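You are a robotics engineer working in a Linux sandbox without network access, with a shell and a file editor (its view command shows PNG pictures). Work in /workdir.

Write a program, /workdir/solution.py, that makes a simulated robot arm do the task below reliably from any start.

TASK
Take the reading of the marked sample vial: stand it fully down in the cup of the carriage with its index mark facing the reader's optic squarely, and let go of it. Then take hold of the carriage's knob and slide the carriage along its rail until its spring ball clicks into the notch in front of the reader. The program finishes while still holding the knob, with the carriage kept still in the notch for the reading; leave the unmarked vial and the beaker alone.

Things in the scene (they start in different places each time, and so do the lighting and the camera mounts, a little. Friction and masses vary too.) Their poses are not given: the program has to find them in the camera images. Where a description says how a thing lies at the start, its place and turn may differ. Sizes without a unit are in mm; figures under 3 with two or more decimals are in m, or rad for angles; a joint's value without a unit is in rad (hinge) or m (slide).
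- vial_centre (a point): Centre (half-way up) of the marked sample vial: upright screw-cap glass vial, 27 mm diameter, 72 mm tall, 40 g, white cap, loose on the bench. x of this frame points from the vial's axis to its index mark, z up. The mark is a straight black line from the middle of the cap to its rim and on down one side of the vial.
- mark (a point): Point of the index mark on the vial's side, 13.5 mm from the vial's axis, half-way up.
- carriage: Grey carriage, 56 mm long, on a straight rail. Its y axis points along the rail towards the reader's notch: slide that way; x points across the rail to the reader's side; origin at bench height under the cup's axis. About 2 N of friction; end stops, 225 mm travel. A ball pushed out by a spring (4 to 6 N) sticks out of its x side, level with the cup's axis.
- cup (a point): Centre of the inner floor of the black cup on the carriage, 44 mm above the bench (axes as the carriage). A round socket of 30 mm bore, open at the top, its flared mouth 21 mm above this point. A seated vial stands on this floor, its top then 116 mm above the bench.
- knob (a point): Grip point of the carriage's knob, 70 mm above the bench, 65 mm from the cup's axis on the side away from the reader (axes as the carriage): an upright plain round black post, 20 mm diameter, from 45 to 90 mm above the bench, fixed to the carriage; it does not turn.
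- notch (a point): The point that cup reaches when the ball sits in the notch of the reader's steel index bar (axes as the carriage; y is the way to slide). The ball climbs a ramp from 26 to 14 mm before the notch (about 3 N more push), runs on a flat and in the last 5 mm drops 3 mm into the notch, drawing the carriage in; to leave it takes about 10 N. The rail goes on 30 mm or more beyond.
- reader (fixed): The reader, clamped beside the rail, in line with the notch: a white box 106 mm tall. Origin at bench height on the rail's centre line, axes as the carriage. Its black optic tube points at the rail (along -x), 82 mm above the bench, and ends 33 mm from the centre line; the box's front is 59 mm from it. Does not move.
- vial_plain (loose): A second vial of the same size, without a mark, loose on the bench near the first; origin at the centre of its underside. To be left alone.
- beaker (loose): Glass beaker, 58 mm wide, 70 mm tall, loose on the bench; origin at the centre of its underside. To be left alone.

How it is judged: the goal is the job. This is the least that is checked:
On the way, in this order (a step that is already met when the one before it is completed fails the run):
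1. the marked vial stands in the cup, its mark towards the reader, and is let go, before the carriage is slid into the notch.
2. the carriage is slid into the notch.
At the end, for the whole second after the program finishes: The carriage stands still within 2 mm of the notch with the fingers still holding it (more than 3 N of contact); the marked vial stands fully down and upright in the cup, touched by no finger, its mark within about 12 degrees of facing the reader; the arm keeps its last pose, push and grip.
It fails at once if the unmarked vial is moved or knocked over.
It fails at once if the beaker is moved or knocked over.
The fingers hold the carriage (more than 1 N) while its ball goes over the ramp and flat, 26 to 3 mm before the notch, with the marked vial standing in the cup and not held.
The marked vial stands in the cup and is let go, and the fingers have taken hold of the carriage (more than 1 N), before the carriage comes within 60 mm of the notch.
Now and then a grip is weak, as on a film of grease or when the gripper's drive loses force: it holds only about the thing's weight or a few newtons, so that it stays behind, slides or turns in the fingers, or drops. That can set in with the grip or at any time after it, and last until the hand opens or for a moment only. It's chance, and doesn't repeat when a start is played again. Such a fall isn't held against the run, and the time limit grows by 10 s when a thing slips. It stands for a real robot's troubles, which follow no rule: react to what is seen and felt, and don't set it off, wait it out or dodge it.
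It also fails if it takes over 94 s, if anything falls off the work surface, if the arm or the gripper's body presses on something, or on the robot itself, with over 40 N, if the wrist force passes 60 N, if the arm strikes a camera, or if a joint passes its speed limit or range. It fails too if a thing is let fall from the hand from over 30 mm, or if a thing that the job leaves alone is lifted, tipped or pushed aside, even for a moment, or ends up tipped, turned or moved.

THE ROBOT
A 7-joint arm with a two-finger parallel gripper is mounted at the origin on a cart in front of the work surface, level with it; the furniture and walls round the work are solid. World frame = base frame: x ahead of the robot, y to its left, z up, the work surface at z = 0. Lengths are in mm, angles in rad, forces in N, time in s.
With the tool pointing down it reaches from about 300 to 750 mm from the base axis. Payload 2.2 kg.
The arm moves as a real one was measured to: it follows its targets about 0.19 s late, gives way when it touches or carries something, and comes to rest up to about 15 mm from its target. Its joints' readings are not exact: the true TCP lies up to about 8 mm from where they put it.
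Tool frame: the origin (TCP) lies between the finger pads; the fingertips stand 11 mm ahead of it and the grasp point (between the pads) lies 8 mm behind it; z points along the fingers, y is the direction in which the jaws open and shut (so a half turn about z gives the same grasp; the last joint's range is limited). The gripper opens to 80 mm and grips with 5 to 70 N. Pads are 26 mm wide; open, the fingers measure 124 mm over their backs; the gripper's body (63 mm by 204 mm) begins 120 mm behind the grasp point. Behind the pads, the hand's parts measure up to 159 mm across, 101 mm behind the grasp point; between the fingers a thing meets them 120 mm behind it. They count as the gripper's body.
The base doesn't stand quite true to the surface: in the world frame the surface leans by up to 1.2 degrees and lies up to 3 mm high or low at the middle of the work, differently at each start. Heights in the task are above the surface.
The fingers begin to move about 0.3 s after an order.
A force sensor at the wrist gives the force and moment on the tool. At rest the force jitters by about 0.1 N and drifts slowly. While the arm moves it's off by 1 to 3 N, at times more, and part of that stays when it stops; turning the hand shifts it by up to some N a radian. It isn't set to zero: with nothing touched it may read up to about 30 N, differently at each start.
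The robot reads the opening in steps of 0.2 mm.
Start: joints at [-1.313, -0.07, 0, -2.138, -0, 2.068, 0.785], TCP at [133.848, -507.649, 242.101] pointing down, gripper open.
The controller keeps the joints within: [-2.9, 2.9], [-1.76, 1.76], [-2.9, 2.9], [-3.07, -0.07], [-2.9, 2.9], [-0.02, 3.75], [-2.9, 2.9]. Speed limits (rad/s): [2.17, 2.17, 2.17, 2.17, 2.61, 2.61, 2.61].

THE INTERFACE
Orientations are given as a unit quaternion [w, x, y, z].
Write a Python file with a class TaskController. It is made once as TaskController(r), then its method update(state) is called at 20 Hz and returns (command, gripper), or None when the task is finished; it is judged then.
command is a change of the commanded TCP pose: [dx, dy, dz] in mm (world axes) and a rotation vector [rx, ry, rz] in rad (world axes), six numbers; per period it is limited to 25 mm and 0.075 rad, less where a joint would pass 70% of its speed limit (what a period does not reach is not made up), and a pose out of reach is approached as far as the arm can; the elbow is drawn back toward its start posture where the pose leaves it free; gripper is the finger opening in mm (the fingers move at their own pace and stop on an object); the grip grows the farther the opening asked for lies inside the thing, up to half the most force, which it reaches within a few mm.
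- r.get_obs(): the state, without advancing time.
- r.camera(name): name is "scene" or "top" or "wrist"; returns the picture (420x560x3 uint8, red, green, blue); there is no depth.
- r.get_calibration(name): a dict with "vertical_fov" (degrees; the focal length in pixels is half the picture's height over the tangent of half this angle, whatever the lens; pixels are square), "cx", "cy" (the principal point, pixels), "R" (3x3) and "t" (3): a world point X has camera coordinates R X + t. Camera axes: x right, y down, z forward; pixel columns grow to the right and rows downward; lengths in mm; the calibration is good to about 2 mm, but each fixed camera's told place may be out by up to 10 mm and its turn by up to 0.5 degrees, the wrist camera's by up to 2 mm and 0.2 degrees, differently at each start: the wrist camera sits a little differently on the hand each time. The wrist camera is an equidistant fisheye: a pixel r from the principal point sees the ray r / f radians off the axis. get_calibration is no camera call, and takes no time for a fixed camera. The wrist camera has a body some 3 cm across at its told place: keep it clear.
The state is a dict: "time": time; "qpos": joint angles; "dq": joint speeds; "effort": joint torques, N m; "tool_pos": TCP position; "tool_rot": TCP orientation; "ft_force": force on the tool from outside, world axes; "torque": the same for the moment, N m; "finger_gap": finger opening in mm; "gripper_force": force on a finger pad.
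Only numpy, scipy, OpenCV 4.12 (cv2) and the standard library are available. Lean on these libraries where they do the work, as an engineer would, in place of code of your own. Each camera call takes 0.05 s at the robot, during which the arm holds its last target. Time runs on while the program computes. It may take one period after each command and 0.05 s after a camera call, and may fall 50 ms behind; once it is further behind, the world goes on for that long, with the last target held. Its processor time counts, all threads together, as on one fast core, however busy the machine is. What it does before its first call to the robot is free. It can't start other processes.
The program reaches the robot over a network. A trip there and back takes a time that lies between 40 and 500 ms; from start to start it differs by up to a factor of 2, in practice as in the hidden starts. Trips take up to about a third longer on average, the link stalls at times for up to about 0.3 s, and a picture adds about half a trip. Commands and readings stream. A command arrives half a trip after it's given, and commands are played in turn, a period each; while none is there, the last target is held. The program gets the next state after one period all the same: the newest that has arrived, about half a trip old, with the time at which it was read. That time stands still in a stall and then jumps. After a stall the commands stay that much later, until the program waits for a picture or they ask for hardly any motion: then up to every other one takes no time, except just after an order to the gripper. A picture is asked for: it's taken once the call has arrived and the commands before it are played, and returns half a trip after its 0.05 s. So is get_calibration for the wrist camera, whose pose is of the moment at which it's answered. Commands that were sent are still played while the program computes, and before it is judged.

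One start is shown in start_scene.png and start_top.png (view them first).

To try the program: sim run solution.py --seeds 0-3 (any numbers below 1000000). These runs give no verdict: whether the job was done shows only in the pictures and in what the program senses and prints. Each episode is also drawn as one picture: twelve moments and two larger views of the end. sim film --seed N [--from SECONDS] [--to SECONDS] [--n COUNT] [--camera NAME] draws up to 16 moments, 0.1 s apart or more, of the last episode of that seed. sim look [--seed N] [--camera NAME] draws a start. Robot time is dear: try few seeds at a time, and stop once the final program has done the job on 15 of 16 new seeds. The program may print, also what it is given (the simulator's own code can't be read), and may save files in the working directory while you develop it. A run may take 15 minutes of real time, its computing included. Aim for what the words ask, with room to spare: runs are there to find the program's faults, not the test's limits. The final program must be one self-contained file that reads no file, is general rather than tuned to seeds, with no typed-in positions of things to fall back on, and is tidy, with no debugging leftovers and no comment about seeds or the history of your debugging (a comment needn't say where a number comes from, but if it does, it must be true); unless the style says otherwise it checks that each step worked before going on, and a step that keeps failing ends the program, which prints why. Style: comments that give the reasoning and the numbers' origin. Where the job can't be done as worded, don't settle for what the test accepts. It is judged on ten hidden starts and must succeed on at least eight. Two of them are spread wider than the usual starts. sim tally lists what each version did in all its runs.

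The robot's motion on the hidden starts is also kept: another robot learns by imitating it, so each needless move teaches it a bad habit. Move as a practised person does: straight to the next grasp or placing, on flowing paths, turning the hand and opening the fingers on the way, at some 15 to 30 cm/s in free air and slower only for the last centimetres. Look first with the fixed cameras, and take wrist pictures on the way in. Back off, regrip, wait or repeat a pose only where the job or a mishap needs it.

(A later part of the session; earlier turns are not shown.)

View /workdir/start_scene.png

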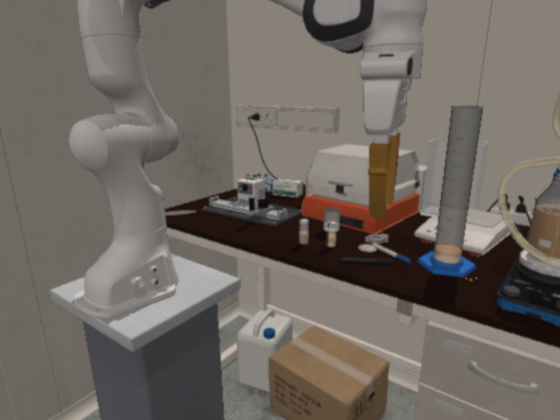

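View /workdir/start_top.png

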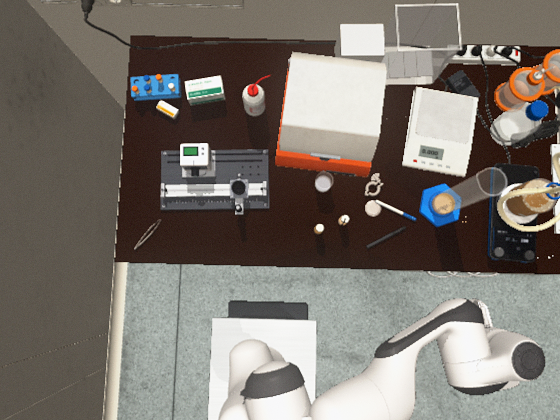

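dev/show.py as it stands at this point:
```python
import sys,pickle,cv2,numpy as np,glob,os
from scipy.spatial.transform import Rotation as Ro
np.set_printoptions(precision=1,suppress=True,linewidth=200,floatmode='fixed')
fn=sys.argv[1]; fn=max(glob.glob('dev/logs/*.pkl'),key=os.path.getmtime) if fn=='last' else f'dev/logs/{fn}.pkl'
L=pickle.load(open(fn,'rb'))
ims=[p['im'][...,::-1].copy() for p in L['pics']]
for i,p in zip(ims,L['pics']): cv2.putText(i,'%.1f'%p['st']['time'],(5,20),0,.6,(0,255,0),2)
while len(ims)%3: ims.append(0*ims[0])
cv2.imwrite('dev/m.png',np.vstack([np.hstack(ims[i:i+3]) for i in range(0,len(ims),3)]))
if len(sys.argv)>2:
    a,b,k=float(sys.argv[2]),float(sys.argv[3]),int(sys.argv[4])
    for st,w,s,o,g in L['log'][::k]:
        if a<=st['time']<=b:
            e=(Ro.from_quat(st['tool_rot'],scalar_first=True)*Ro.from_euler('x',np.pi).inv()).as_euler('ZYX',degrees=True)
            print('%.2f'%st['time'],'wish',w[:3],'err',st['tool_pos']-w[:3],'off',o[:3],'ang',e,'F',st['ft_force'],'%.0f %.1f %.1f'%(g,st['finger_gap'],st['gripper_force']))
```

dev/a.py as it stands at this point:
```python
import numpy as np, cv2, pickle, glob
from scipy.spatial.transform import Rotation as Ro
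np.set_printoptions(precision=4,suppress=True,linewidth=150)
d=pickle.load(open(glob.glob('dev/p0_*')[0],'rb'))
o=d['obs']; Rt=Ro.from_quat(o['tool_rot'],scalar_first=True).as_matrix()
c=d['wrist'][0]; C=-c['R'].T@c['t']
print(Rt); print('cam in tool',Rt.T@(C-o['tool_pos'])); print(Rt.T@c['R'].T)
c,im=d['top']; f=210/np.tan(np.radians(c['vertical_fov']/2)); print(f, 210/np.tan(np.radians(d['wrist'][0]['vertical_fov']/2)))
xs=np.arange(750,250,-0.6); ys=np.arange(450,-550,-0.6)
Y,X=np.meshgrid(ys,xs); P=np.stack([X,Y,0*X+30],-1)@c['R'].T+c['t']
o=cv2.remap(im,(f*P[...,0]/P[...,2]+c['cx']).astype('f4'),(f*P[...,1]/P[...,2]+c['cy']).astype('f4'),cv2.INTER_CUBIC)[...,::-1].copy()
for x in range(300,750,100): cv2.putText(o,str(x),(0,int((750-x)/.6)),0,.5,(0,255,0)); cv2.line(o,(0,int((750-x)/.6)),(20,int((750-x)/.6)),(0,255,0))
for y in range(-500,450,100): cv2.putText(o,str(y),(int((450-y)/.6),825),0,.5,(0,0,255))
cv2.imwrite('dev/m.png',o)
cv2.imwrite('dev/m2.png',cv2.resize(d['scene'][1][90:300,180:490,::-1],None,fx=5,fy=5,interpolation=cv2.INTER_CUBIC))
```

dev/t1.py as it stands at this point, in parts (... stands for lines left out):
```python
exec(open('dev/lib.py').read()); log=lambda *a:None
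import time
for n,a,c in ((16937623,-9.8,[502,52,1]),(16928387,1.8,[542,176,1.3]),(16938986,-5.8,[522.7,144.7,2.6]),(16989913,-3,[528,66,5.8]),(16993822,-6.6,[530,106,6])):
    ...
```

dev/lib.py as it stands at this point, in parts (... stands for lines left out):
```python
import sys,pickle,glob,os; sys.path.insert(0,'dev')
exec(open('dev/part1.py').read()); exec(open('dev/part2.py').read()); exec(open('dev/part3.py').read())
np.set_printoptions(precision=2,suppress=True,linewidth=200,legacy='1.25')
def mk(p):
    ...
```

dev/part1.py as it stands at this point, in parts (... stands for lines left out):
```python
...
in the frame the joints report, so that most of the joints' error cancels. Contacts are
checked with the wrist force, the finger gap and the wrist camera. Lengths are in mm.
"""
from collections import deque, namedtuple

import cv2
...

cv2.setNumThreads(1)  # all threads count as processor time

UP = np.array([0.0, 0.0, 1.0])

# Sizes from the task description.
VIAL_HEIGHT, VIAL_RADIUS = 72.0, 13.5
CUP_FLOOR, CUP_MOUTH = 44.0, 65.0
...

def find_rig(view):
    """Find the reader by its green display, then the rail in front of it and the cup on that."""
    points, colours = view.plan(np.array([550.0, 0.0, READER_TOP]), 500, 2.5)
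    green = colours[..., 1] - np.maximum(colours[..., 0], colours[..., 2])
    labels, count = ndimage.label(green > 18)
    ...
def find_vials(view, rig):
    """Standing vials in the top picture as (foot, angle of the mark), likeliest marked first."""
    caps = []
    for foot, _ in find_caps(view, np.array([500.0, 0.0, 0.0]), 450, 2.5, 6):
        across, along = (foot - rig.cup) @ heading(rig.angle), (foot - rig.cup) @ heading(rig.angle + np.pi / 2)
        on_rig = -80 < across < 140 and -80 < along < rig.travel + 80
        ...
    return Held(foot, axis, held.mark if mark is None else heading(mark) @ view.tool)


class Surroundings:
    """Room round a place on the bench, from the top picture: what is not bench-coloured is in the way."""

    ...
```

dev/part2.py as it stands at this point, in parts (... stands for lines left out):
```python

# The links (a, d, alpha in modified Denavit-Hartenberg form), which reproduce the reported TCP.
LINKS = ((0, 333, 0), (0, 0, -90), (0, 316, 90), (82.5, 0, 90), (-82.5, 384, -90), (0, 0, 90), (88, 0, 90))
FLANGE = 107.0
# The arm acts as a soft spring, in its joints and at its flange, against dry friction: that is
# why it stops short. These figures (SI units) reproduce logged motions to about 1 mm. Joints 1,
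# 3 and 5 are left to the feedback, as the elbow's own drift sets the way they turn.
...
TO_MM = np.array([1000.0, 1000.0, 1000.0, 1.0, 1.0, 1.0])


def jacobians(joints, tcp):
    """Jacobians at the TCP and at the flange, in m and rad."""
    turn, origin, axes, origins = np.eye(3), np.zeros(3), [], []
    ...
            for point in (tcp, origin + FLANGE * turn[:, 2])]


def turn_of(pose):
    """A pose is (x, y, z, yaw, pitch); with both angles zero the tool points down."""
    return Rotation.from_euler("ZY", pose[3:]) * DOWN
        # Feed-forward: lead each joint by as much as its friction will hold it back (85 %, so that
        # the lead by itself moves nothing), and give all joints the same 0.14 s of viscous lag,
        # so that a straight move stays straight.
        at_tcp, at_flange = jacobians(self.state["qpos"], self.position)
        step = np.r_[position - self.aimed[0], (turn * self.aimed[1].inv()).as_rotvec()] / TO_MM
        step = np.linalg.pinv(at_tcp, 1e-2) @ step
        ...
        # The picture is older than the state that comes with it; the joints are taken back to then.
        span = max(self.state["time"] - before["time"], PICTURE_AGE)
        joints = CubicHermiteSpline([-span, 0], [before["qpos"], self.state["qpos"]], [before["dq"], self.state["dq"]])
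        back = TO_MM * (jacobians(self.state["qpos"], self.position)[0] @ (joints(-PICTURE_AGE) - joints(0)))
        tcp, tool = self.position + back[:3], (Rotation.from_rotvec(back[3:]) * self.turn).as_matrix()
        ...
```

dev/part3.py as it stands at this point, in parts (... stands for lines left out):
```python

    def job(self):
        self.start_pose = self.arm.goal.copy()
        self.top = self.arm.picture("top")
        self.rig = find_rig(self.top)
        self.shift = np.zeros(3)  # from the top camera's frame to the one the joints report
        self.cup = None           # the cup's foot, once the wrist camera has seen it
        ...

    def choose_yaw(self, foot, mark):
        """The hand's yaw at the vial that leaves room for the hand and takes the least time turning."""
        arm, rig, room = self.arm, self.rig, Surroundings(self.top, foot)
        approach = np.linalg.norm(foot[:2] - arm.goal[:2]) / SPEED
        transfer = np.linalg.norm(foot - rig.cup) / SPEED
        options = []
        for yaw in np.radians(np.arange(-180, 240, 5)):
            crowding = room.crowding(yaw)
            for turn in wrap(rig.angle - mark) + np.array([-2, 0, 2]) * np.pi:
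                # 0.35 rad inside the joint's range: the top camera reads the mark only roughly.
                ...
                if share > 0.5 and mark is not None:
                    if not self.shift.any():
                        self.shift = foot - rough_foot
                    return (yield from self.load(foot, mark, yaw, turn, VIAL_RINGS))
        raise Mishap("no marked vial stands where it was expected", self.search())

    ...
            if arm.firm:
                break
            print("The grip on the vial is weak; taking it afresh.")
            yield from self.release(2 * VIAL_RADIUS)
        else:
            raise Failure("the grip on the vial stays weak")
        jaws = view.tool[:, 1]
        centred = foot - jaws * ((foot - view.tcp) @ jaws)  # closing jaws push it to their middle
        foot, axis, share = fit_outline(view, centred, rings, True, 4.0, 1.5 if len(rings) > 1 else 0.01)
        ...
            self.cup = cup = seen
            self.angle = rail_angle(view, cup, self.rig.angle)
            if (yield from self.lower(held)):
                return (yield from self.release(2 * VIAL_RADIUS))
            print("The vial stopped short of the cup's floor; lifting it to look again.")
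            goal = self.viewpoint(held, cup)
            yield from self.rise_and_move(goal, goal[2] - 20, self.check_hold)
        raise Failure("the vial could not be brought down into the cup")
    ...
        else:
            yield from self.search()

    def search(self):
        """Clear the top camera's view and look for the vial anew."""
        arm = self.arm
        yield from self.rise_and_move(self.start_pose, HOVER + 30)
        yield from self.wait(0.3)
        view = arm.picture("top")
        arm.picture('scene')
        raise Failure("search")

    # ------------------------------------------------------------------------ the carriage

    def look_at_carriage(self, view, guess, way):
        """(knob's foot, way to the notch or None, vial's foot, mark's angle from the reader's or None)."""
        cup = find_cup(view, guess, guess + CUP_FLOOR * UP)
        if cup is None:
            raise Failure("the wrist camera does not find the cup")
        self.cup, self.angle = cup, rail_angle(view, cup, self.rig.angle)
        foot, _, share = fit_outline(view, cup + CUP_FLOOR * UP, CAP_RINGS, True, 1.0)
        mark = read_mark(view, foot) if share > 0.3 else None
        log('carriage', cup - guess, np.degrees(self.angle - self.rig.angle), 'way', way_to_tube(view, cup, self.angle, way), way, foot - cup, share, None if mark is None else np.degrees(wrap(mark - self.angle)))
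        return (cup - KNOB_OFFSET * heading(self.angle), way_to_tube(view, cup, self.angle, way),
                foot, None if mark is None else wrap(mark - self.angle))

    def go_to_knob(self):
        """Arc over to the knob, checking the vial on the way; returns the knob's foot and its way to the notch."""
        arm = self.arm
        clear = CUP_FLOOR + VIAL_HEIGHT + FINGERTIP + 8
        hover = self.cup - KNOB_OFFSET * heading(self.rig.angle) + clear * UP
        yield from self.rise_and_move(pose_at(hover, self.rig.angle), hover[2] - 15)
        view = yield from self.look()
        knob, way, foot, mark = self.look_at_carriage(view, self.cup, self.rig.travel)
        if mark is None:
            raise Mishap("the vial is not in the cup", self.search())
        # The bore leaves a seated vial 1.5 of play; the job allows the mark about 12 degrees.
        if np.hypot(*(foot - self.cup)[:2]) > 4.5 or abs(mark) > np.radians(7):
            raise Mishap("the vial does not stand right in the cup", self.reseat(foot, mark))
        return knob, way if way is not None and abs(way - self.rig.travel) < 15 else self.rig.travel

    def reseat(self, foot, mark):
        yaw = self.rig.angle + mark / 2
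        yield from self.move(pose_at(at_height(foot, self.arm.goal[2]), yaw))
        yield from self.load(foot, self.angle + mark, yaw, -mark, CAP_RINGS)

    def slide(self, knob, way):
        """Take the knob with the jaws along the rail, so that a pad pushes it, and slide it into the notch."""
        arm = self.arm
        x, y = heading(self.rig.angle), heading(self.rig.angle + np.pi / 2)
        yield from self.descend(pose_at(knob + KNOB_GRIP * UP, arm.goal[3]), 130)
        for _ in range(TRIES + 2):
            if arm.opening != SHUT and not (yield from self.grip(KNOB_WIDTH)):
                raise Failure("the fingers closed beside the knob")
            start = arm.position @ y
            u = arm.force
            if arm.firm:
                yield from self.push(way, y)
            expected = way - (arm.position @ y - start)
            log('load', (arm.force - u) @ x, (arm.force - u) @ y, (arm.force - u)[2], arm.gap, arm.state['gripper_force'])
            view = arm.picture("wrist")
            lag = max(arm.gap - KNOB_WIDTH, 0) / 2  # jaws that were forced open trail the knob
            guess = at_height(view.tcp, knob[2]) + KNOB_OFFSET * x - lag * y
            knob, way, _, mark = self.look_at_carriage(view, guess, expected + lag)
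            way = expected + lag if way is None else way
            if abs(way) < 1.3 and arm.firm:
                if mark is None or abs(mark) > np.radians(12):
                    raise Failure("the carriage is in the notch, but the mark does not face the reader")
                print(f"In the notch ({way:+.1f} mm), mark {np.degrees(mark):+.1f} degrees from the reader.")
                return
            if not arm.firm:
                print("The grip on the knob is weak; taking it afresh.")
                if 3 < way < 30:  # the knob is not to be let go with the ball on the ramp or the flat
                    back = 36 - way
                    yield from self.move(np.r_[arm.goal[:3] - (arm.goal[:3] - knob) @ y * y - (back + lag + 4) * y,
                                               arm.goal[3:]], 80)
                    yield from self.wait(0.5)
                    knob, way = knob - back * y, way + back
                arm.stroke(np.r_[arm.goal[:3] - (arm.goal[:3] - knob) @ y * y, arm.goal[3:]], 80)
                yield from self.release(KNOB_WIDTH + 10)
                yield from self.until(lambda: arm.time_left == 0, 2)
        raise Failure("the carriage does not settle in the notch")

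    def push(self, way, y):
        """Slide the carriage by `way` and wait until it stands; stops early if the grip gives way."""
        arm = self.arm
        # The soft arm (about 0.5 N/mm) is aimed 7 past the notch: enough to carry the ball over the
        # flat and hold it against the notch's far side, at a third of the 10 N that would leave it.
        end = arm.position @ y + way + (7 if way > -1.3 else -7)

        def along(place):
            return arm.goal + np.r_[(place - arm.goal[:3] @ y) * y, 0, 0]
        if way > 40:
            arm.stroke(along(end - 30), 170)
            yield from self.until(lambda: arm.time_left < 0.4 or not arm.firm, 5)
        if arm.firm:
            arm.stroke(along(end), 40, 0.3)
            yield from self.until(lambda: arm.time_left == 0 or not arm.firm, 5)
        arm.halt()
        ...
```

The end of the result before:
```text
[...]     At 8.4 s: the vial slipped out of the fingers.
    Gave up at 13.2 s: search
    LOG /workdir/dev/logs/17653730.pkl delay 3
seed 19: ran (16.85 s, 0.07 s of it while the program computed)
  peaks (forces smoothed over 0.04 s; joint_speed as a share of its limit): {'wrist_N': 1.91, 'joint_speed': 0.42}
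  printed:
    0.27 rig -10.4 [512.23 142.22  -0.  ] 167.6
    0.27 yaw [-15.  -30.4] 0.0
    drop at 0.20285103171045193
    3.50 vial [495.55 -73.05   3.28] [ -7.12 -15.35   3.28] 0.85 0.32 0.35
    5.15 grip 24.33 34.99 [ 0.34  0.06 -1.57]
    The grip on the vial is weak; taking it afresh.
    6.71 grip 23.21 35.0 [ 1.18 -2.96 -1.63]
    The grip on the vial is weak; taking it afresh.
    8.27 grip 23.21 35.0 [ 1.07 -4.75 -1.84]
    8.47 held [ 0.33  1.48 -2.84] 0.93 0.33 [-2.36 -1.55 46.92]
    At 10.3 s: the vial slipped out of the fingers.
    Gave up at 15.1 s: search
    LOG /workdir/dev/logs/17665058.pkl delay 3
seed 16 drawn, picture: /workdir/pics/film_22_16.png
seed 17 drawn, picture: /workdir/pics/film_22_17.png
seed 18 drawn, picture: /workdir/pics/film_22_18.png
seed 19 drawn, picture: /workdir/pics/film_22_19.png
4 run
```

```bash
cd /workdir; python3 dev/show.py 17665058 4.8 8.8 2 | cut -c1-170; cat > dev/t1.py <<'E'
exec(open('dev/lib.py').read()); o=[]
for n in (17647925,17650085,17653730,17665058):
    P=ld(n)['pics']; a,b=[p for p in P if p['name']=='top']; 
    o.append(np.hstack([cv2.resize(x['im'][120:290,130:400,::-1],None,fx=2.4,fy=2.4,interpolation=cv2.INTER_CUBIC) for x in (a,b)]))
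cv2.imwrite('dev/m.png',np.vstack(o))
E
python3 dev/t1.py
```

View /workdir/dev/m.png

```text
4.85 wish [495.5 -73.1  49.3] err [-1.8  0.9 -2.5] off [ 1.0 -2.4 -1.2] ang [-15.4   0.4   0.8] F [ -5.2 -10.3  10.1] 10 46.6 0.0
4.95 wish [495.5 -73.1  49.3] err [-1.7  0.8 -2.7] off [ 1.0 -2.4 -1.2] ang [-15.4   0.4   0.7] F [ -5.2 -10.7  10.5] 10 37.0 0.0
5.05 wish [495.5 -73.1  49.3] err [-0.7  0.5 -2.2] off [ 1.0 -2.4 -1.2] ang [-15.3   0.3   0.7] F [ -4.6 -10.5  10.4] 10 27.2 0.1
5.15 wish [495.5 -73.1  49.3] err [ 0.3  0.1 -1.6] off [ 1.0 -2.4 -1.2] ang [-15.3   0.2   0.6] F [ -4.9 -10.5  10.1] 52 24.3 35.0
5.46 wish [495.5 -73.1  49.3] err [ 0.7 -0.7 -1.5] off [ 1.0 -2.4 -1.2] ang [-15.3   0.1   0.4] F [ -4.8 -10.4  10.3] 52 25.3 8.2
5.56 wish [495.5 -73.1  49.3] err [ 0.7 -0.7 -1.6] off [ 1.0 -2.4 -1.2] ang [-15.3   0.1   0.4] F [ -5.0 -10.3  10.3] 52 25.3 8.2
5.66 wish [495.5 -73.1  49.3] err [ 0.6 -0.9 -1.6] off [ 1.0 -2.4 -1.2] ang [-15.3   0.1   0.4] F [ -5.1 -10.4  10.1] 52 25.3 8.2
5.76 wish [495.5 -73.1  49.3] err [ 0.6 -1.2 -1.7] off [ 1.0 -2.4 -1.2] ang [-15.3   0.1   0.3] F [ -4.9 -10.6  10.0] 52 25.3 8.2
5.86 wish [495.5 -73.1  49.3] err [ 0.6 -1.5 -1.7] off [ 1.0 -2.4 -1.2] ang [-15.3   0.1   0.3] F [ -5.1 -10.2  10.9] 52 30.8 0.0
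5.96 wish [495.5 -73.1  49.3] err [ 0.9 -1.7 -1.5] off [ 1.0 -2.4 -1.2] ang [-15.3   0.1   0.2] F [ -5.0 -10.4  11.0] 10 40.2 0.0
6.06 wish [495.5 -73.1  49.3] err [ 1.2 -1.8 -1.4] off [ 1.0 -2.4 -1.2] ang [-15.2   0.1   0.1] F [ -5.0 -10.5  10.4] 10 49.4 0.0
6.16 wish [495.5 -73.1  49.3] err [ 1.2 -2.0 -1.4] off [ 1.0 -2.4 -1.2] ang [-15.2   0.0   0.1] F [ -5.0 -10.4  10.4] 10 51.7 0.0
6.26 wish [495.5 -73.1  49.3] err [ 1.2 -2.2 -1.5] off [ 1.0 -2.4 -1.2] ang [-15.2   0.0   0.0] F [ -4.9 -10.6  10.5] 10 52.0 0.0
6.36 wish [495.5 -73.1  49.3] err [ 1.2 -2.4 -1.5] off [ 1.0 -2.4 -1.2] ang [-15.2   0.0  -0.0] F [ -5.0 -10.6  10.8] 10 50.4 0.0
6.46 wish [495.5 -73.1  49.3] err [ 1.1 -2.6 -1.6] off [ 1.0 -2.4 -1.2] ang [-15.2   0.0  -0.1] F [ -4.9 -10.4  10.7] 10 42.0 0.0
6.56 wish [495.5 -73.1  49.3] err [ 1.1 -2.8 -1.6] off [ 1.0 -2.4 -1.2] ang [-15.2   0.0  -0.1] F [ -5.1 -10.1  10.8] 10 32.1 0.0
6.66 wish [495.5 -73.1  49.3] err [ 1.1 -2.9 -1.6] off [ 1.0 -2.4 -1.2] ang [-15.2   0.0  -0.2] F [ -4.8 -10.2  10.8] 10 23.4 35.1
6.97 wish [495.5 -73.1  49.3] err [ 1.3 -3.2 -1.6] off [ 1.0 -2.4 -1.2] ang [-15.1   0.0  -0.3] F [ -4.8 -10.2  10.8] 52 26.1 3.4
7.07 wish [495.5 -73.1  49.3] err [ 1.3 -3.2 -1.6] off [ 1.0 -2.4 -1.2] ang [-15.1   0.0  -0.3] F [ -4.9 -10.2  10.8] 52 26.1 3.4
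7.17 wish [495.5 -73.1  49.3] err [ 1.3 -3.2 -1.6] off [ 1.0 -2.4 -1.2] ang [-15.1   0.0  -0.3] F [ -5.0 -10.1  11.0] 52 26.1 3.4
7.27 wish [495.5 -73.1  49.3] err [ 1.3 -3.4 -1.6] off [ 1.0 -2.4 -1.2] ang [-15.1  -0.0  -0.4] F [ -4.8 -10.4  10.8] 52 26.1 3.4
7.37 wish [495.5 -73.1  49.3] err [ 1.3 -3.6 -1.6] off [ 1.0 -2.4 -1.2] ang [-15.1  -0.0  -0.4] F [ -5.0 -10.3  10.6] 52 27.7 0.0
7.47 wish [495.5 -73.1  49.3] err [ 1.3 -3.8 -1.7] off [ 1.0 -2.4 -1.2] ang [-15.1  -0.0  -0.5] F [ -4.8 -10.4  10.8] 10 36.1 0.0
7.57 wish [495.5 -73.1  49.3] err [ 1.2 -4.0 -1.7] off [ 1.0 -2.4 -1.2] ang [-15.1  -0.0  -0.5] F [ -5.0 -10.5  10.5] 10 46.0 0.0
7.67 wish [495.5 -73.1  49.3] err [ 1.2 -4.2 -1.7] off [ 1.0 -2.4 -1.2] ang [-15.1  -0.0  -0.5] F [ -4.9 -10.5  10.6] 10 51.2 0.0
7.77 wish [495.5 -73.1  49.3] err [ 1.1 -4.3 -1.8] off [ 1.0 -2.4 -1.2] ang [-15.1  -0.0  -0.6] F [ -4.9 -10.5  10.5] 10 51.8 0.0
7.87 wish [495.5 -73.1  49.3] err [ 1.1 -4.4 -1.8] off [ 1.0 -2.4 -1.2] ang [-15.1  -0.0  -0.6] F [ -5.1 -10.6  10.6] 10 52.0 0.0
7.97 wish [495.5 -73.1  49.3] err [ 1.1 -4.5 -1.8] off [ 1.0 -2.4 -1.2] ang [-15.1  -0.0  -0.6] F [ -5.0 -10.6  10.5] 10 46.6 0.0
8.07 wish [495.5 -73.1  49.3] err [ 1.0 -4.6 -1.9] off [ 1.0 -2.4 -1.2] ang [-15.1  -0.0  -0.7] F [ -5.1 -10.4  10.7] 10 37.0 0.0
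8.17 wish [495.5 -73.1  49.3] err [ 1.0 -4.7 -1.9] off [ 1.0 -2.4 -1.2] ang [-15.1  -0.0  -0.7] F [ -4.9 -10.5  10.7] 10 27.2 0.1
8.27 wish [495.5 -73.1  49.4] err [ 1.1 -4.8 -2.0] off [ 1.0 -2.4 -1.2] ang [-15.1  -0.0  -0.7] F [ -5.1 -10.4  10.8] 10 23.2 35.0
8.57 wish [495.5 -73.1  53.2] err [ 1.1 -4.8 -5.7] off [ 1.0 -2.4 -1.2] ang [-15.0  -0.0  -0.8] F [ -5.0 -10.3  10.9] 10 23.2 35.0
8.68 wish [495.5 -73.1  65.5] err [  1.2  -4.8 -18.0] off [ 1.0 -2.4 -1.2] ang [-15.0  -0.0  -0.8] F [ -5.0 -10.4  11.0] 10 23.2 35.0
8.78 wish [495.5 -73.1  86.4] err [  1.2  -4.9 -38.9] off [ 1.0 -2.4 -1.2] ang [-15.0  -0.0  -0.8] F [ -5.1 -10.3  10.5] 10 23.2 35.0
```

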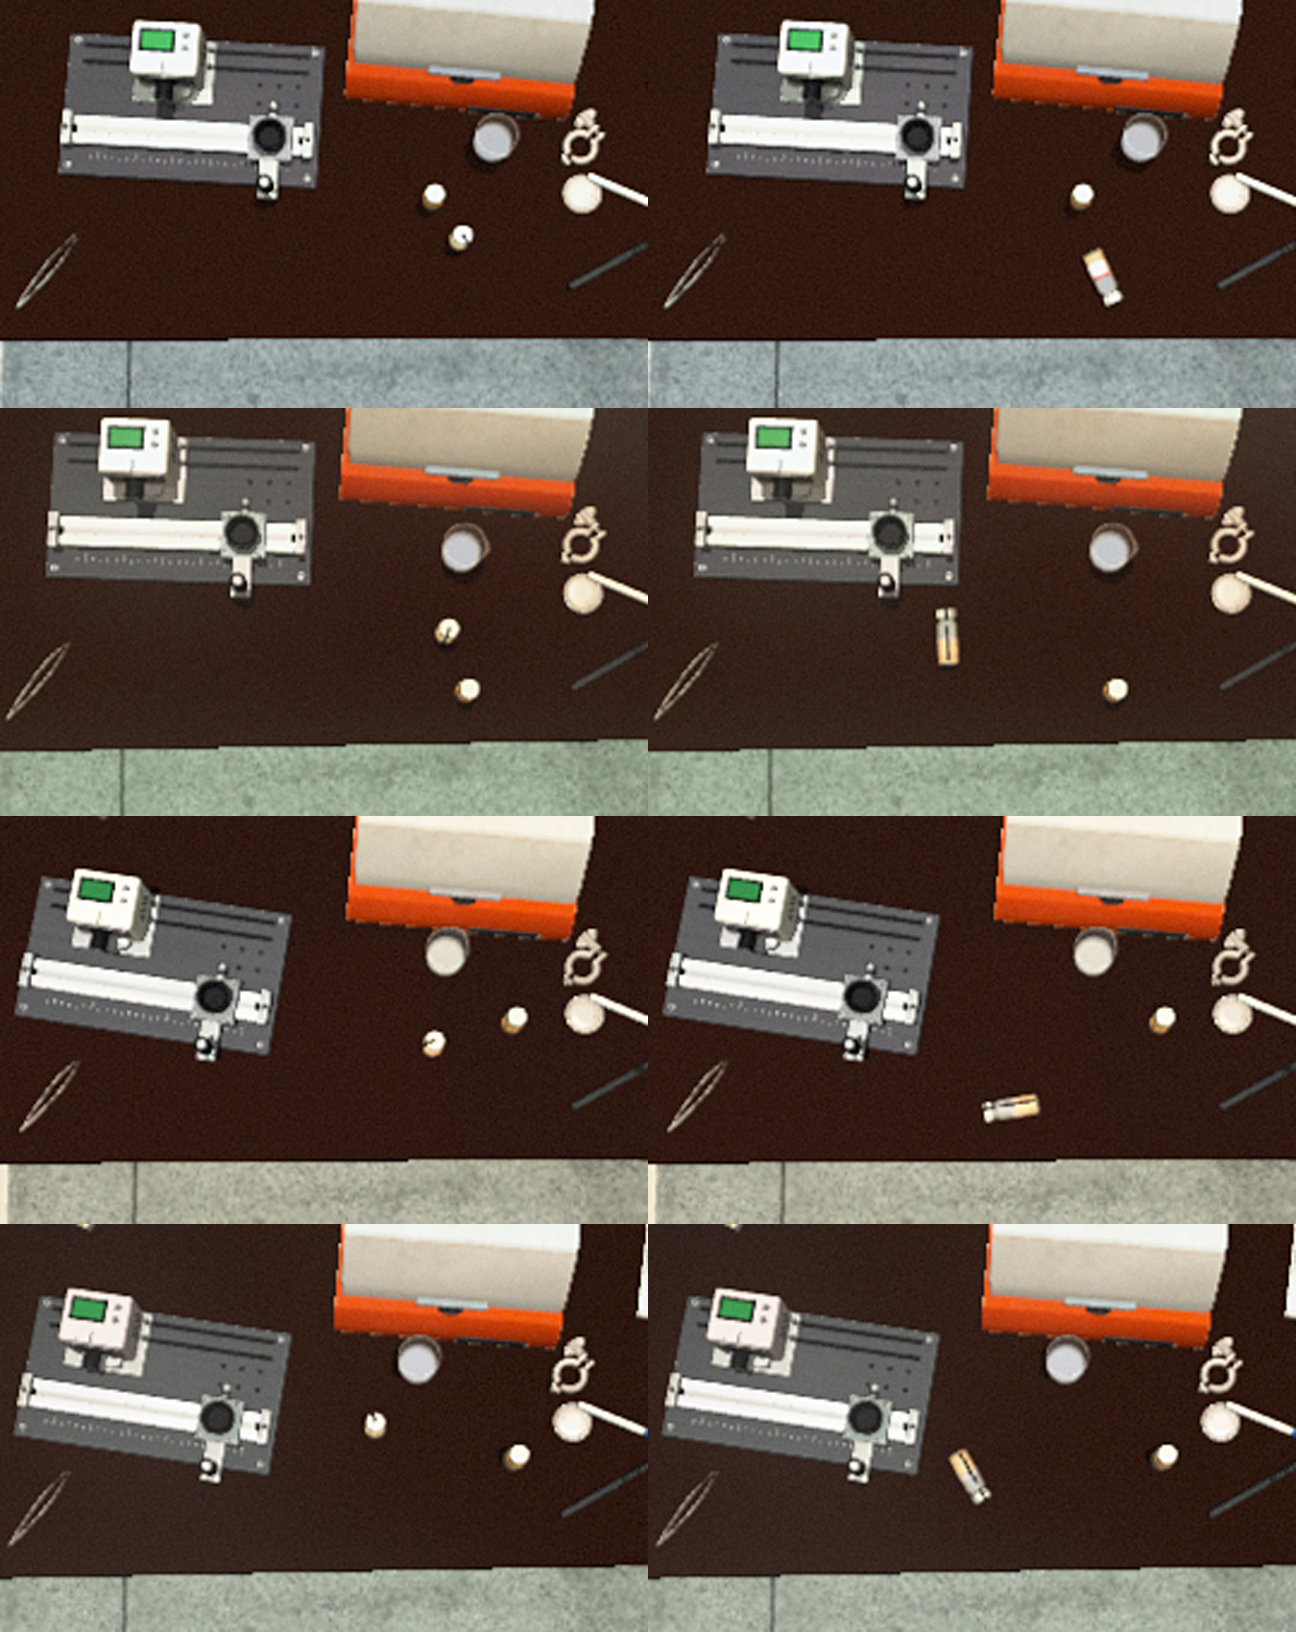

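```bash
cd /workdir; python3 - <<'E'
s=open('dev/part1.py').read()
a=s.index('class Surroundings')
s=s[:a]+'''def find_fallen(view, first):
    """(centre, direction of the cap) of a lying vial that the `first` top picture did not show, or None."""
    points, colours = view.plan(WORK_CENTRE + VIAL_RADIUS * UP, 450, 2.0)
    before = first.colours(points)
    reach = np.hypot(points[..., 0], points[..., 1])
    changed = ((colours - before).max(-1) > 35) & (reach > 280) & (reach < 750)
    labels, count = ndimage.label(ndimage.binary_opening(ndimage.binary_closing(changed, iterations=2), iterations=3))
    found = []
    for label in range(1, count + 1):
        box = cv2.minAreaRect(points[labels == label][:, :2].astype(np.float32))
        width, length = sorted(box[1])
        if 16 < width < 42 and 50 < length < 90:
            angle = np.radians(box[2] + (0 if box[1][0] > box[1][1] else 90))
            found.append((abs(length - VIAL_HEIGHT) + abs(width - 2 * VIAL_RADIUS), at_height(box[0], 0), angle))
    if not found:
        return None
    _, centre, angle = min(found, key=lambda f: f[0])
    centre, angle = fit_fallen(view, centre, angle)
    # The cap is white, the liquid at the other end yellowish.
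    patch = np.array([along * heading(angle) + across * heading(angle + np.pi / 2)
                      for along in (24, 28, 32) for across in (-7, -3, 3, 7)])
    ahead, behind = (view.colours(centre + VIAL_RADIUS * UP + sign * patch).mean(0) for sign in (1, -1))
    return centre, wrap(angle + (0 if ahead[2] / ahead[0] > behind[2] / behind[0] else np.pi))


def fit_fallen(view, centre, angle):
    """The place and direction near a guess at which a lying vial stands out best from what is round it."""
    inner = np.array([(a, b) for a in range(-28, 29, 8) for b in (-9.5, 9.5)] + [(a, b) for a in (-32, 32) for b in (-6, 6)])
    outer = np.array([(a, b) for a in range(-28, 29, 8) for b in (-17, 17)] + [(a, b) for a in (-41, 41) for b in (-6, 6)])
    places = view.plan(centre + VIAL_RADIUS * UP, 21, 1.5)[0].reshape(-1, 1, 3)
    angles, scores = angle + np.radians(np.arange(-15, 16, 3)), []
    for turn in angles:
        axes = np.stack([heading(turn), heading(turn + np.pi / 2)])
        light, dark = (view.colours(places + shape @ axes)[..., 1] + 30 for shape in (inner, outer))
        scores.append(np.clip(np.log(light / dark), 0, 0.7).mean(1))
    turns, spots = np.nonzero(np.array(scores) > 0.97 * np.max(scores))
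    return at_height(places[spots, 0].mean(0), centre[2]), angles[turns].mean()


class Surroundings:
    """Room on the bench, from a top picture: what is lighter than the bench is in the way."""

    STEP, HALF = 3.0, 600.0

    def __init__(self, view, rig, own):
        """`own` are the points at which the marked vial itself shows."""
        self.points, colours = view.plan(WORK_CENTRE + 40 * UP, self.HALF, self.STEP)
        flat = self.points - 40 * UP
        bench = np.percentile(view.plan(own[0], 120, 6.0)[1].reshape(-1, 3), 30, axis=0)
        taken = (cv2.GaussianBlur(colours, (0, 0), 0.7) - bench).max(-1) > 28
        for point in own:
            taken &= np.linalg.norm((flat - point)[..., :2], axis=-1) > 25
        # Before the bench's front edge it is the floor that shows.
        reach = np.hypot(flat[..., 0], flat[..., 1])
        self.front = np.percentile(flat[..., 0][~taken & (reach < 750) & (flat[..., 0] > 200)], 1)
        taken &= flat[..., 0] > self.front + 15
        # Things broader than the beaker are appliances, taken to be tall; the rail's plate is not.
        disc = cv2.getStructuringElement(cv2.MORPH_ELLIPSE, (27, 27))
        across, along = (flat - rig.cup) @ heading(rig.angle), (flat - rig.cup) @ heading(rig.angle + np.pi / 2)
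        plate = (abs(across - 30) < 115) & (abs(along - rig.travel + 80) < 200)
        tall = cv2.morphologyEx((taken & ~plate).astype(np.uint8), cv2.MORPH_OPEN, disc) > 0
        self.to_any = self.distance(~taken)
        self.to_tall = self.distance(~tall) - self.distance(tall)

    def distance(self, mask):
        return cv2.distanceTransform(mask.astype(np.uint8), cv2.DIST_L2, 5) * self.STEP

    def sample(self, field, points):
        cells = (points - self.points[0, 0])[:, :2] / self.STEP
        return ndimage.map_coordinates(field, cells.T, order=1, mode="nearest")

    def crowding(self, foot, yaw):
        """A cost for gripping a standing vial with the hand at `yaw`: 0 with room to spare, about 1 when tight."""
        axes = np.stack([heading(yaw), heading(yaw + np.pi / 2)])
        fingers = np.array([(x, y) for x in (-PAD_HALF_WIDTH, 0, PAD_HALF_WIDTH) for y in (-42, -28, 28, 42)])
        body_and_camera = np.array([(x, y) for x in (-32, 32) for y in (-102, 102)] + [(92, -15), (92, 15)])
        return ((max(0.0, 20 - self.sample(self.to_any, foot + fingers @ axes).min()) / 8) ** 2
                + (min(0.0, self.sample(self.to_tall, foot + body_and_camera @ axes).min()) / 20) ** 2)

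    def overlap(self, centres, radii):
        """How deep the worst of some balls reaches into things, small ones taken as high as the knob's 90."""
        small = np.minimum(radii - self.sample(self.to_any, centres), 90 + radii - centres[:, 2])
        return max(0.0, small.max(), (radii - self.sample(self.to_tall, centres)).max())

    def clear_spots(self):
        """Places well within reach with room all round for the open fingers."""
        spots = self.points[::13, ::13].reshape(-1, 3) - 40 * UP
        reach = np.hypot(spots[:, 0], spots[:, 1])
        return spots[(reach > 380) & (reach < 560) & (spots[:, 0] > self.front + 55) & (self.sample(self.to_any, spots) > 55)]
'''
s=s.replace("UP = np.array([0.0, 0.0, 1.0])\n","UP = np.array([0.0, 0.0, 1.0])\nWORK_CENTRE = np.array([525.0, 0.0, 0.0])  # straight ahead, midway in the arm's reach: where searches are centred\n")
s=s.replace("np.array([550.0, 0.0, READER_TOP]), 500","WORK_CENTRE + READER_TOP * UP, 550").replace("np.array([500.0, 0.0, 0.0]), 450","WORK_CENTRE, 450")
open('dev/part1.py','w').write(s)

s=open('dev/part2.py').read()
a=s.index('def jacobians'); b=s.index('def turn_of')
s=s[:a]+'''def links(joints):
    """(joint axes, joint origins, the tool's rotation matrix)."""
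    turns = Rotation.from_euler("XZ", np.c_[np.radians([link[2] for link in LINKS]), joints]).as_matrix()
    frame, origin, axes, origins = np.eye(3), np.zeros(3), [], []
    for (a, d, _), turn in zip(LINKS, turns):
        origin = origin + a * frame[:, 0]
        frame = frame @ turn
        origin = origin + d * frame[:, 2]
        axes.append(frame[:, 2])
        origins.append(origin)
    return np.array(axes), np.array(origins), frame @ TOOL_TWIST


def jacobians(joints):
    """Jacobians at the TCP and at the flange, in m and rad."""
    axes, origins, _ = links(joints)
    return [np.hstack([np.cross(axes, origins[6] + length * axes[6] - origins) / 1000, axes]).T
            for length in (TO_TCP, TO_FLANGE)]


def joints_for(pose, joints):
    """The joints that reach `pose` from those of a pose nearby, the elbow drawn back as the controller does."""
    for _ in range(3):
        axes, origins, tool = links(joints)
        error = np.r_[pose[:3] - origins[6] - TO_TCP * axes[6],
                      Rotation.from_matrix(turn_of(pose).as_matrix() @ tool.T).as_rotvec()] / TO_MM
        jacobian, elbow = jacobians(joints)[0], -0.3 * joints * np.eye(7)[2]
        joints = joints + elbow + np.linalg.pinv(jacobian, 1e-2) @ (error - jacobian @ elbow)
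    return joints


'''+s[b:]
s=s.replace("FLANGE = 107.0\n","TO_FLANGE, TO_TCP = 107.0, 301.3  # from the last joint\nTOOL_TWIST = Rotation.from_euler(\"z\", -np.pi / 4).as_matrix()\nJOINT_LOW = np.array([-2.9, -1.76, -2.9, -3.07, -2.9, -0.02, -2.9])\nJOINT_HIGH = np.array([2.9, 1.76, 2.9, -0.07, 2.9, 3.75, 2.9])\n")
s=s.replace('jacobians(self.state["qpos"], self.position)','jacobians(self.state["qpos"])')
s+='''

# The hand and wrist as balls in the tool frame (x, y, z, radius): fingers, body, camera, last link.
HAND = np.array([(0, side * y, z, r) for side in (-1, 1) for y, z, r in ((34, -2, 12), (40, -55, 20), (68, -150, 40))]
                + [(0, 0, -150, 40), (75, 0, -175, 25), (0, 0, -235, 52), (0, 0, -320, 65)], float)


def path_risk(room, joints, poses):
    """(risk, joints at the end) of going through `poses`: mm of overlap with things, or the like for joint limits."""
    risk = 0.0
    for start, end in zip(poses, poses[1:]):
        count = 1 + int(max(np.linalg.norm((end - start)[:3]) / 120, np.linalg.norm((end - start)[3:]) / 0.45))
        for pose in np.linspace(start, end, count + 1)[1:]:
            joints = joints_for(pose, joints)
            wrist = links(joints)[1][4]
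            centres = np.vstack([pose[:3] + turn_of(pose).apply(HAND[:, :3]), wrist])
            radii = np.r_[HAND[:, 3], 70.0]
            margin = np.minimum(joints - JOINT_LOW, JOINT_HIGH - joints).min()
            risk = max(risk, room.overlap(centres, radii), 300 * (0.22 - margin),
                       (radii + 10 - centres[:, 2])[HAND_BODY].max(),               # the bench
                       (radii + 150 - np.hypot(centres[:, 0], centres[:, 1])).max())  # the robot's own base
    return risk, joints
'''
s=s.replace("\n\n\ndef path_risk","\nHAND_BODY = np.r_[HAND[:, 2] < -100, True]\n\n\ndef path_risk")
open('dev/part2.py','w').write(s)

s=open('dev/part3.py').read()
s=s.replace("Surroundings(self.top, foot)","Surroundings(self.top, self.rig, [foot])").replace("room.crowding(yaw)","room.crowding(foot, yaw)")
s=s.replace('''        self.top = self.arm.picture("top")
''','''        self.top = self.first_top = self.arm.picture("top")
''')
s=s.replace('''                    return (yield from self.load(foot''','''                    if abs(wrap(mark - rough_angle)) > 0.3:
                        yaw, turn = self.choose_yaw(rough_foot, mark)
                    return (yield from self.load(foot''')
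s=s.replace('''            yield from self.release(2 * VIAL_RADIUS)
        else:
            raise Failure("the grip on the vial''','''            yield from self.release(2 * VIAL_RADIUS)
            arm.free[:2] = 1
        else:
            raise Failure("the grip on the vial''')
a=s.index('    def search'); b=s.index('    # ------------------------------------------------------------------------ the carriage')
s=s[:a]+'''    def search(self):
        """Clear the top camera's view and look for the vial: in the cup, lying, or standing."""
        arm = self.arm
        arm.halt()
        yield from self.release(2 * VIAL_RADIUS)
        yield from self.rise_and_move(self.start_pose, HOVER + 40)
        yield from self.wait(0.4)
        self.top = arm.picture("top")
        if whiteness(self.top.plan(self.rig.cup + (CUP_FLOOR + VIAL_HEIGHT) * UP, 6, 2.0)[1]).mean() > 110:
            self.cup = self.rig.cup + self.shift if self.cup is None else self.cup
            return
        fallen = find_fallen(self.top, self.first_top)
        log('fallen', fallen)
        if fallen:
            yield from self.stand_up(*fallen)
            return
        vials = [vial for vial in find_vials(self.top, self.rig) if rough_mark(self.top, vial[0])[1] > 0.12]
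        if not vials:
            raise Failure("the marked vial is nowhere to be seen")
        yield from self.fetch(vials)

    def plan_standing_up(self, centre, angle):
        """Poses for taking the lying vial and for standing it on a clear spot.

        The hand comes slanted from the cap's side and swings through a quarter turn about the jaws'
        axis, so that it ends slanted the other way. The slant, the camera's side, the spot and the
        direction there are chosen for room and reach.
        """
        arm = self.arm
        room = Surroundings(self.top, self.rig, [centre + k * heading(angle) for k in (0, -24, 24)])
        lift = np.r_[130 * UP, 0, 0]
        grasps = []
        for side, slant in itertools.product((-1, 1), np.radians([45, 35, 25])):
            yaw = angle + (np.pi if side < 0 else 0)
            yaw = wrap(yaw - last_joint(centre, 0)) + last_joint(centre, 0)  # the turn nearest the joint's middle
            grasp = pose_at(centre + 19 * UP, yaw, side * slant)
            grasps.append((*path_risk(room, arm.state["qpos"], [arm.goal, grasp + lift, grasp]), grasp))
        spots = sorted(room.clear_spots(), key=lambda spot: np.linalg.norm(spot - centre))[:8:3]
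        plans = []
        for risk, joints, grasp in sorted(grasps, key=lambda g: g[0])[:3]:
            for spot, turn in itertools.product(spots, np.radians([0, 45, -45, 90, -90, 135, -135])):
                stand = pose_at(spot + VIAL_HEIGHT / 2 * UP, grasp[3] + turn, grasp[4] - np.sign(grasp[4]) * np.pi / 2)
                plans.append((risk + path_risk(room, joints, [grasp, grasp + lift, stand + lift, stand])[0], grasp, stand))
                if plans[-1][0] < risk + 1:
                    break
            if min(plan[0] for plan in plans) < 1:
                break
        log('plans', len(plans), [round(g[0]) for g in grasps], min(plans, key=lambda plan: plan[0]) if plans else None)
        if not plans or min(plan[0] for plan in plans) > 40:
            raise Failure("there is no room to stand the fallen vial up")
        return min(plans, key=lambda plan: plan[0])[1:]

    def touch_down(self, goal):
        """Come down on `goal` and go on, slowly, until the bench is felt."""
        arm = self.arm
        yield from self.descend(goal + np.r_[14 * UP, 0, 0], 100)
        yield from self.wait(0.4)
        unloaded = arm.force
        arm.stroke(goal - np.r_[16 * UP, 0, 0], 20, 0.2)
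        felt = yield from self.until(lambda: (arm.force - unloaded)[2] > 2.5, arm.time_left + 0.6)
        log('touch', felt, arm.position - goal[:3])
        arm.halt()
        yield from self.move(np.r_[arm.goal[:2], arm.position[2] + 1, arm.goal[3:]], 40)

    def stand_up(self, centre, angle):
        """Pick up the lying vial, stand it on the bench, and fetch it from there."""
        arm = self.arm
        grasp, stand = self.plan_standing_up(centre, angle)
        shift, lift = np.r_[self.shift, 0, 0], np.r_[130 * UP, 0, 0]
        behind = np.r_[40 * heading(angle), 0, 0]  # from here the fingers do not hide the vial
        yield from self.move(grasp + shift + 0.7 * lift + behind)
        view = yield from self.look(0.3)
        seen, seen_angle = fit_fallen(view, centre + self.shift, angle)
        log('lying', seen - centre - self.shift, np.degrees(seen_angle - angle))
        yield from self.touch_down(grasp + np.r_[seen - centre, seen_angle - angle, 0])

        def check():
            if arm.gap < 2 * VIAL_RADIUS - 10:
                raise Mishap("the fallen vial slipped out of the fingers", self.search())
        for _ in range(TRIES):
            yield from self.grip(2 * VIAL_RADIUS)
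            yield from self.wait(0.2, check)
            if arm.firm:
                break
            yield from self.release(2 * VIAL_RADIUS)
        yield from self.rise_and_move(stand + shift + lift, 110, check)
        yield from self.touch_down(stand + shift)
        check()
        yield from self.release(2 * VIAL_RADIUS + 8)
        arm.free[:] = 1
        yield from self.move(arm.goal + np.r_[0.7 * lift[:3] - 20 * turn_of(stand).apply(UP), 0, 0], 150)
        yield from self.fetch([(at_height(stand, 0), self.rig.angle + arm.goal[3])])

'''+s[b:]
open('dev/part3.py','w').write(s)
s=open('dev/part1.py').read()
s=s.replace("from collections import","import itertools\nfrom collections import")
open('dev/part1.py','w').write(s)
E
cat > dev/t1.py <<'E'
exec(open('dev/lib.py').read()); o=[]; log=print
import time,types
for n in (17647925,17650085,17653730,17665058):
    L=ld(n); a,b=[mk(p) for p in L['pics'] if p['name']=='top']; rig=find_rig(a); t=time.time(); f=find_fallen(b,a); print(f,np.degrees(f[1]),find_fallen(a,a),time.time()-t)
    T=TaskController.__new__(TaskController); T.top=b; T.rig=rig; T.arm=types.SimpleNamespace(state=L['log'][-1][0],goal=L['log'][-1][1])
    for k in range(0,360,45 if n in (17647925,17665058) else 360):
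        t=time.time()
        try: T.plan_standing_up(f[0],f[1]+np.radians(k))
        except Failure as e: print(e)
        print('   %.2f s'%(time.time()-t))
    t=time.time(); R=Surroundings(b,rig,[f[0]]); print(time.time()-t,R.front,len(R.clear_spots())); im=np.dstack([(R.to_any==0)*255,(R.to_tall<0)*255,R.to_any.clip(0,255)]).astype('u1')[::-1,::-1]; o.append(im)
cv2.imwrite('dev/m.png',np.hstack(o))
E
python3 dev/t1.py
```

View /workdir/dev/m.png

```text
(array([ 384.32, -170.7 ,    0.  ]), -2.7161098916765463) -155.6216334868013 None 0.15602874755859375
plans 11 [39, 22, 0, 1, 0, 0] (0.0, array([ 384.32, -170.7 ,   19.  ,    0.43,   -0.44]), array([ 432.  , -210.  ,   36.  ,    2.  ,    1.13]))
   0.46 s
plans 63 [4, 7, 13, 4, 7, 13] (8.107481002807617, array([ 384.32, -170.7 ,   19.  ,    1.21,   -0.79]), array([393.  , -93.  ,  36.  ,   1.21,   0.79]))
   1.82 s
plans 63 [12, 12, 12, 17, 12, 12] (24.0, array([ 384.32, -170.7 ,   19.  ,    2.  ,   -0.79]), array([ 393.  , -249.  ,   36.  ,    2.  ,    0.79]))
   1.65 s
plans 63 [61, 20, 12, 61, 20, 12] (16.93806028366089, array([ 384.32, -170.7 ,   19.  ,   -0.36,    0.44]), array([ 432.  , -249.  ,   36.  ,    0.43,   -1.13]))
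   1.82 s
plans 63 [290, 276, 255, 32, 5, 0] (4.814086188332109, array([ 384.32, -170.7 ,   19.  ,    0.43,    0.44]), array([ 393.  , -171.  ,   36.  ,    0.43,   -1.13]))
   1.58 s
plans 63 [246, 206, 152, 5, 6, 10] (6.3405227390100265, array([ 384.32, -170.7 ,   19.  ,    1.21,    0.79]), array([393.  , -93.  ,  36.  ,   2.  ,  -0.79]))
   1.66 s
plans 63 [134, 138, 85, 18, 13, 12] (24.0, array([ 384.32, -170.7 ,   19.  ,    2.  ,    0.44]), array([ 393.  , -249.  ,   36.  ,    0.43,   -1.13]))
   1.71 s
plans 63 [262, 133, 54, 173, 129, 51] (103.62943779389553, array([ 384.32, -170.7 ,   19.  ,    2.78,    0.44]), array([ 432.  , -210.  ,   36.  ,    2.  ,   -1.13]))
there is no room to stand the fallen vial up
   1.80 s
0.06358742713928223 309.0 25
(array([439.1 ,  42.22,   0.  ]), 0.03700098014228104) 2.1200000000000716 None 0.1472463607788086
plans 12 [70, 28, 0, 42, 2, 0] (0.0, array([439.1 ,  42.22,  19.  ,   3.18,  -0.44]), array([393.  ,  63.  ,  36.  ,   1.61,   1.13]))
   0.53 s
0.06061077117919922 303.0 21
(array([381.22, -28.56,   0.  ]), 1.739666664871237) 99.67555765672167 None 0.13921046257019043
plans 1 [261, 212, 144, 5, 0, 0] (0.0, array([381.22, -28.56,  19.  ,   1.74,   0.61]), array([393.  , -15.  ,  36.  ,   1.74,  -0.96]))
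   0.22 s
0.04816102981567383 315.0 18
(array([441.03,  12.5 ,   0.  ]), -2.6489665746271704) -151.77460479736328 None 0.13408732414245605
plans 63 [101, 69, 35, 160, 246, 321] (45.79662832953961, array([441.03,  12.5 ,  19.  ,   0.49,  -0.44]), array([432.  ,  24.  ,  36.  ,  -1.86,   1.13]))
there is no room to stand the fallen vial up
   1.68 s
plans 63 [33, 20, 14, 5, 10, 14] (23.932952541508016, array([441.03,  12.5 ,  19.  ,  -1.86,   0.79]), array([471.  , -93.  ,  36.  ,   0.49,  -0.79]))
   1.69 s
plans 63 [12, 12, 12, 12, 12, 12] (24.0, array([441.03,  12.5 ,  19.  ,   2.06,  -0.79]), array([471.  , -54.  ,  36.  ,   2.06,   0.79]))
   1.78 s
plans 63 [102, 58, 9, 102, 58, 9] (18.123794555664062, array([441.03,  12.5 ,  19.  ,  -0.29,   0.44]), array([471.  , -54.  ,  36.  ,   1.28,  -1.13]))
   1.63 s
plans 23 [55, 21, 0, 25, 5, 0] (0.4631805419921875, array([441.03,  12.5 ,  19.  ,   0.49,   0.44]), array([432.  ,  24.  ,  36.  ,   1.28,  -1.13]))
   0.79 s
plans 63 [255, 230, 195, 25, 2, 8] (4.2403974533081055, array([441.03,  12.5 ,  19.  ,   1.28,   0.61]), array([471.  , -54.  ,  36.  ,   1.28,  -0.96]))
   1.62 s
plans 63 [238, 182, 101, 12, 12, 12] (24.0, array([441.03,  12.5 ,  19.  ,   2.06,   0.79]), array([471.  , -54.  ,  36.  ,   1.28,  -0.79]))
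   1.58 s
plans 63 [155, 78, 42, 38, 31, 15] (37.03361338204598, array([441.03,  12.5 ,  19.  ,   2.85,   0.44]), array([471.  , -54.  ,  36.  ,   1.28,  -1.13]))
   1.60 s
0.04558610916137695 321.0 14
```

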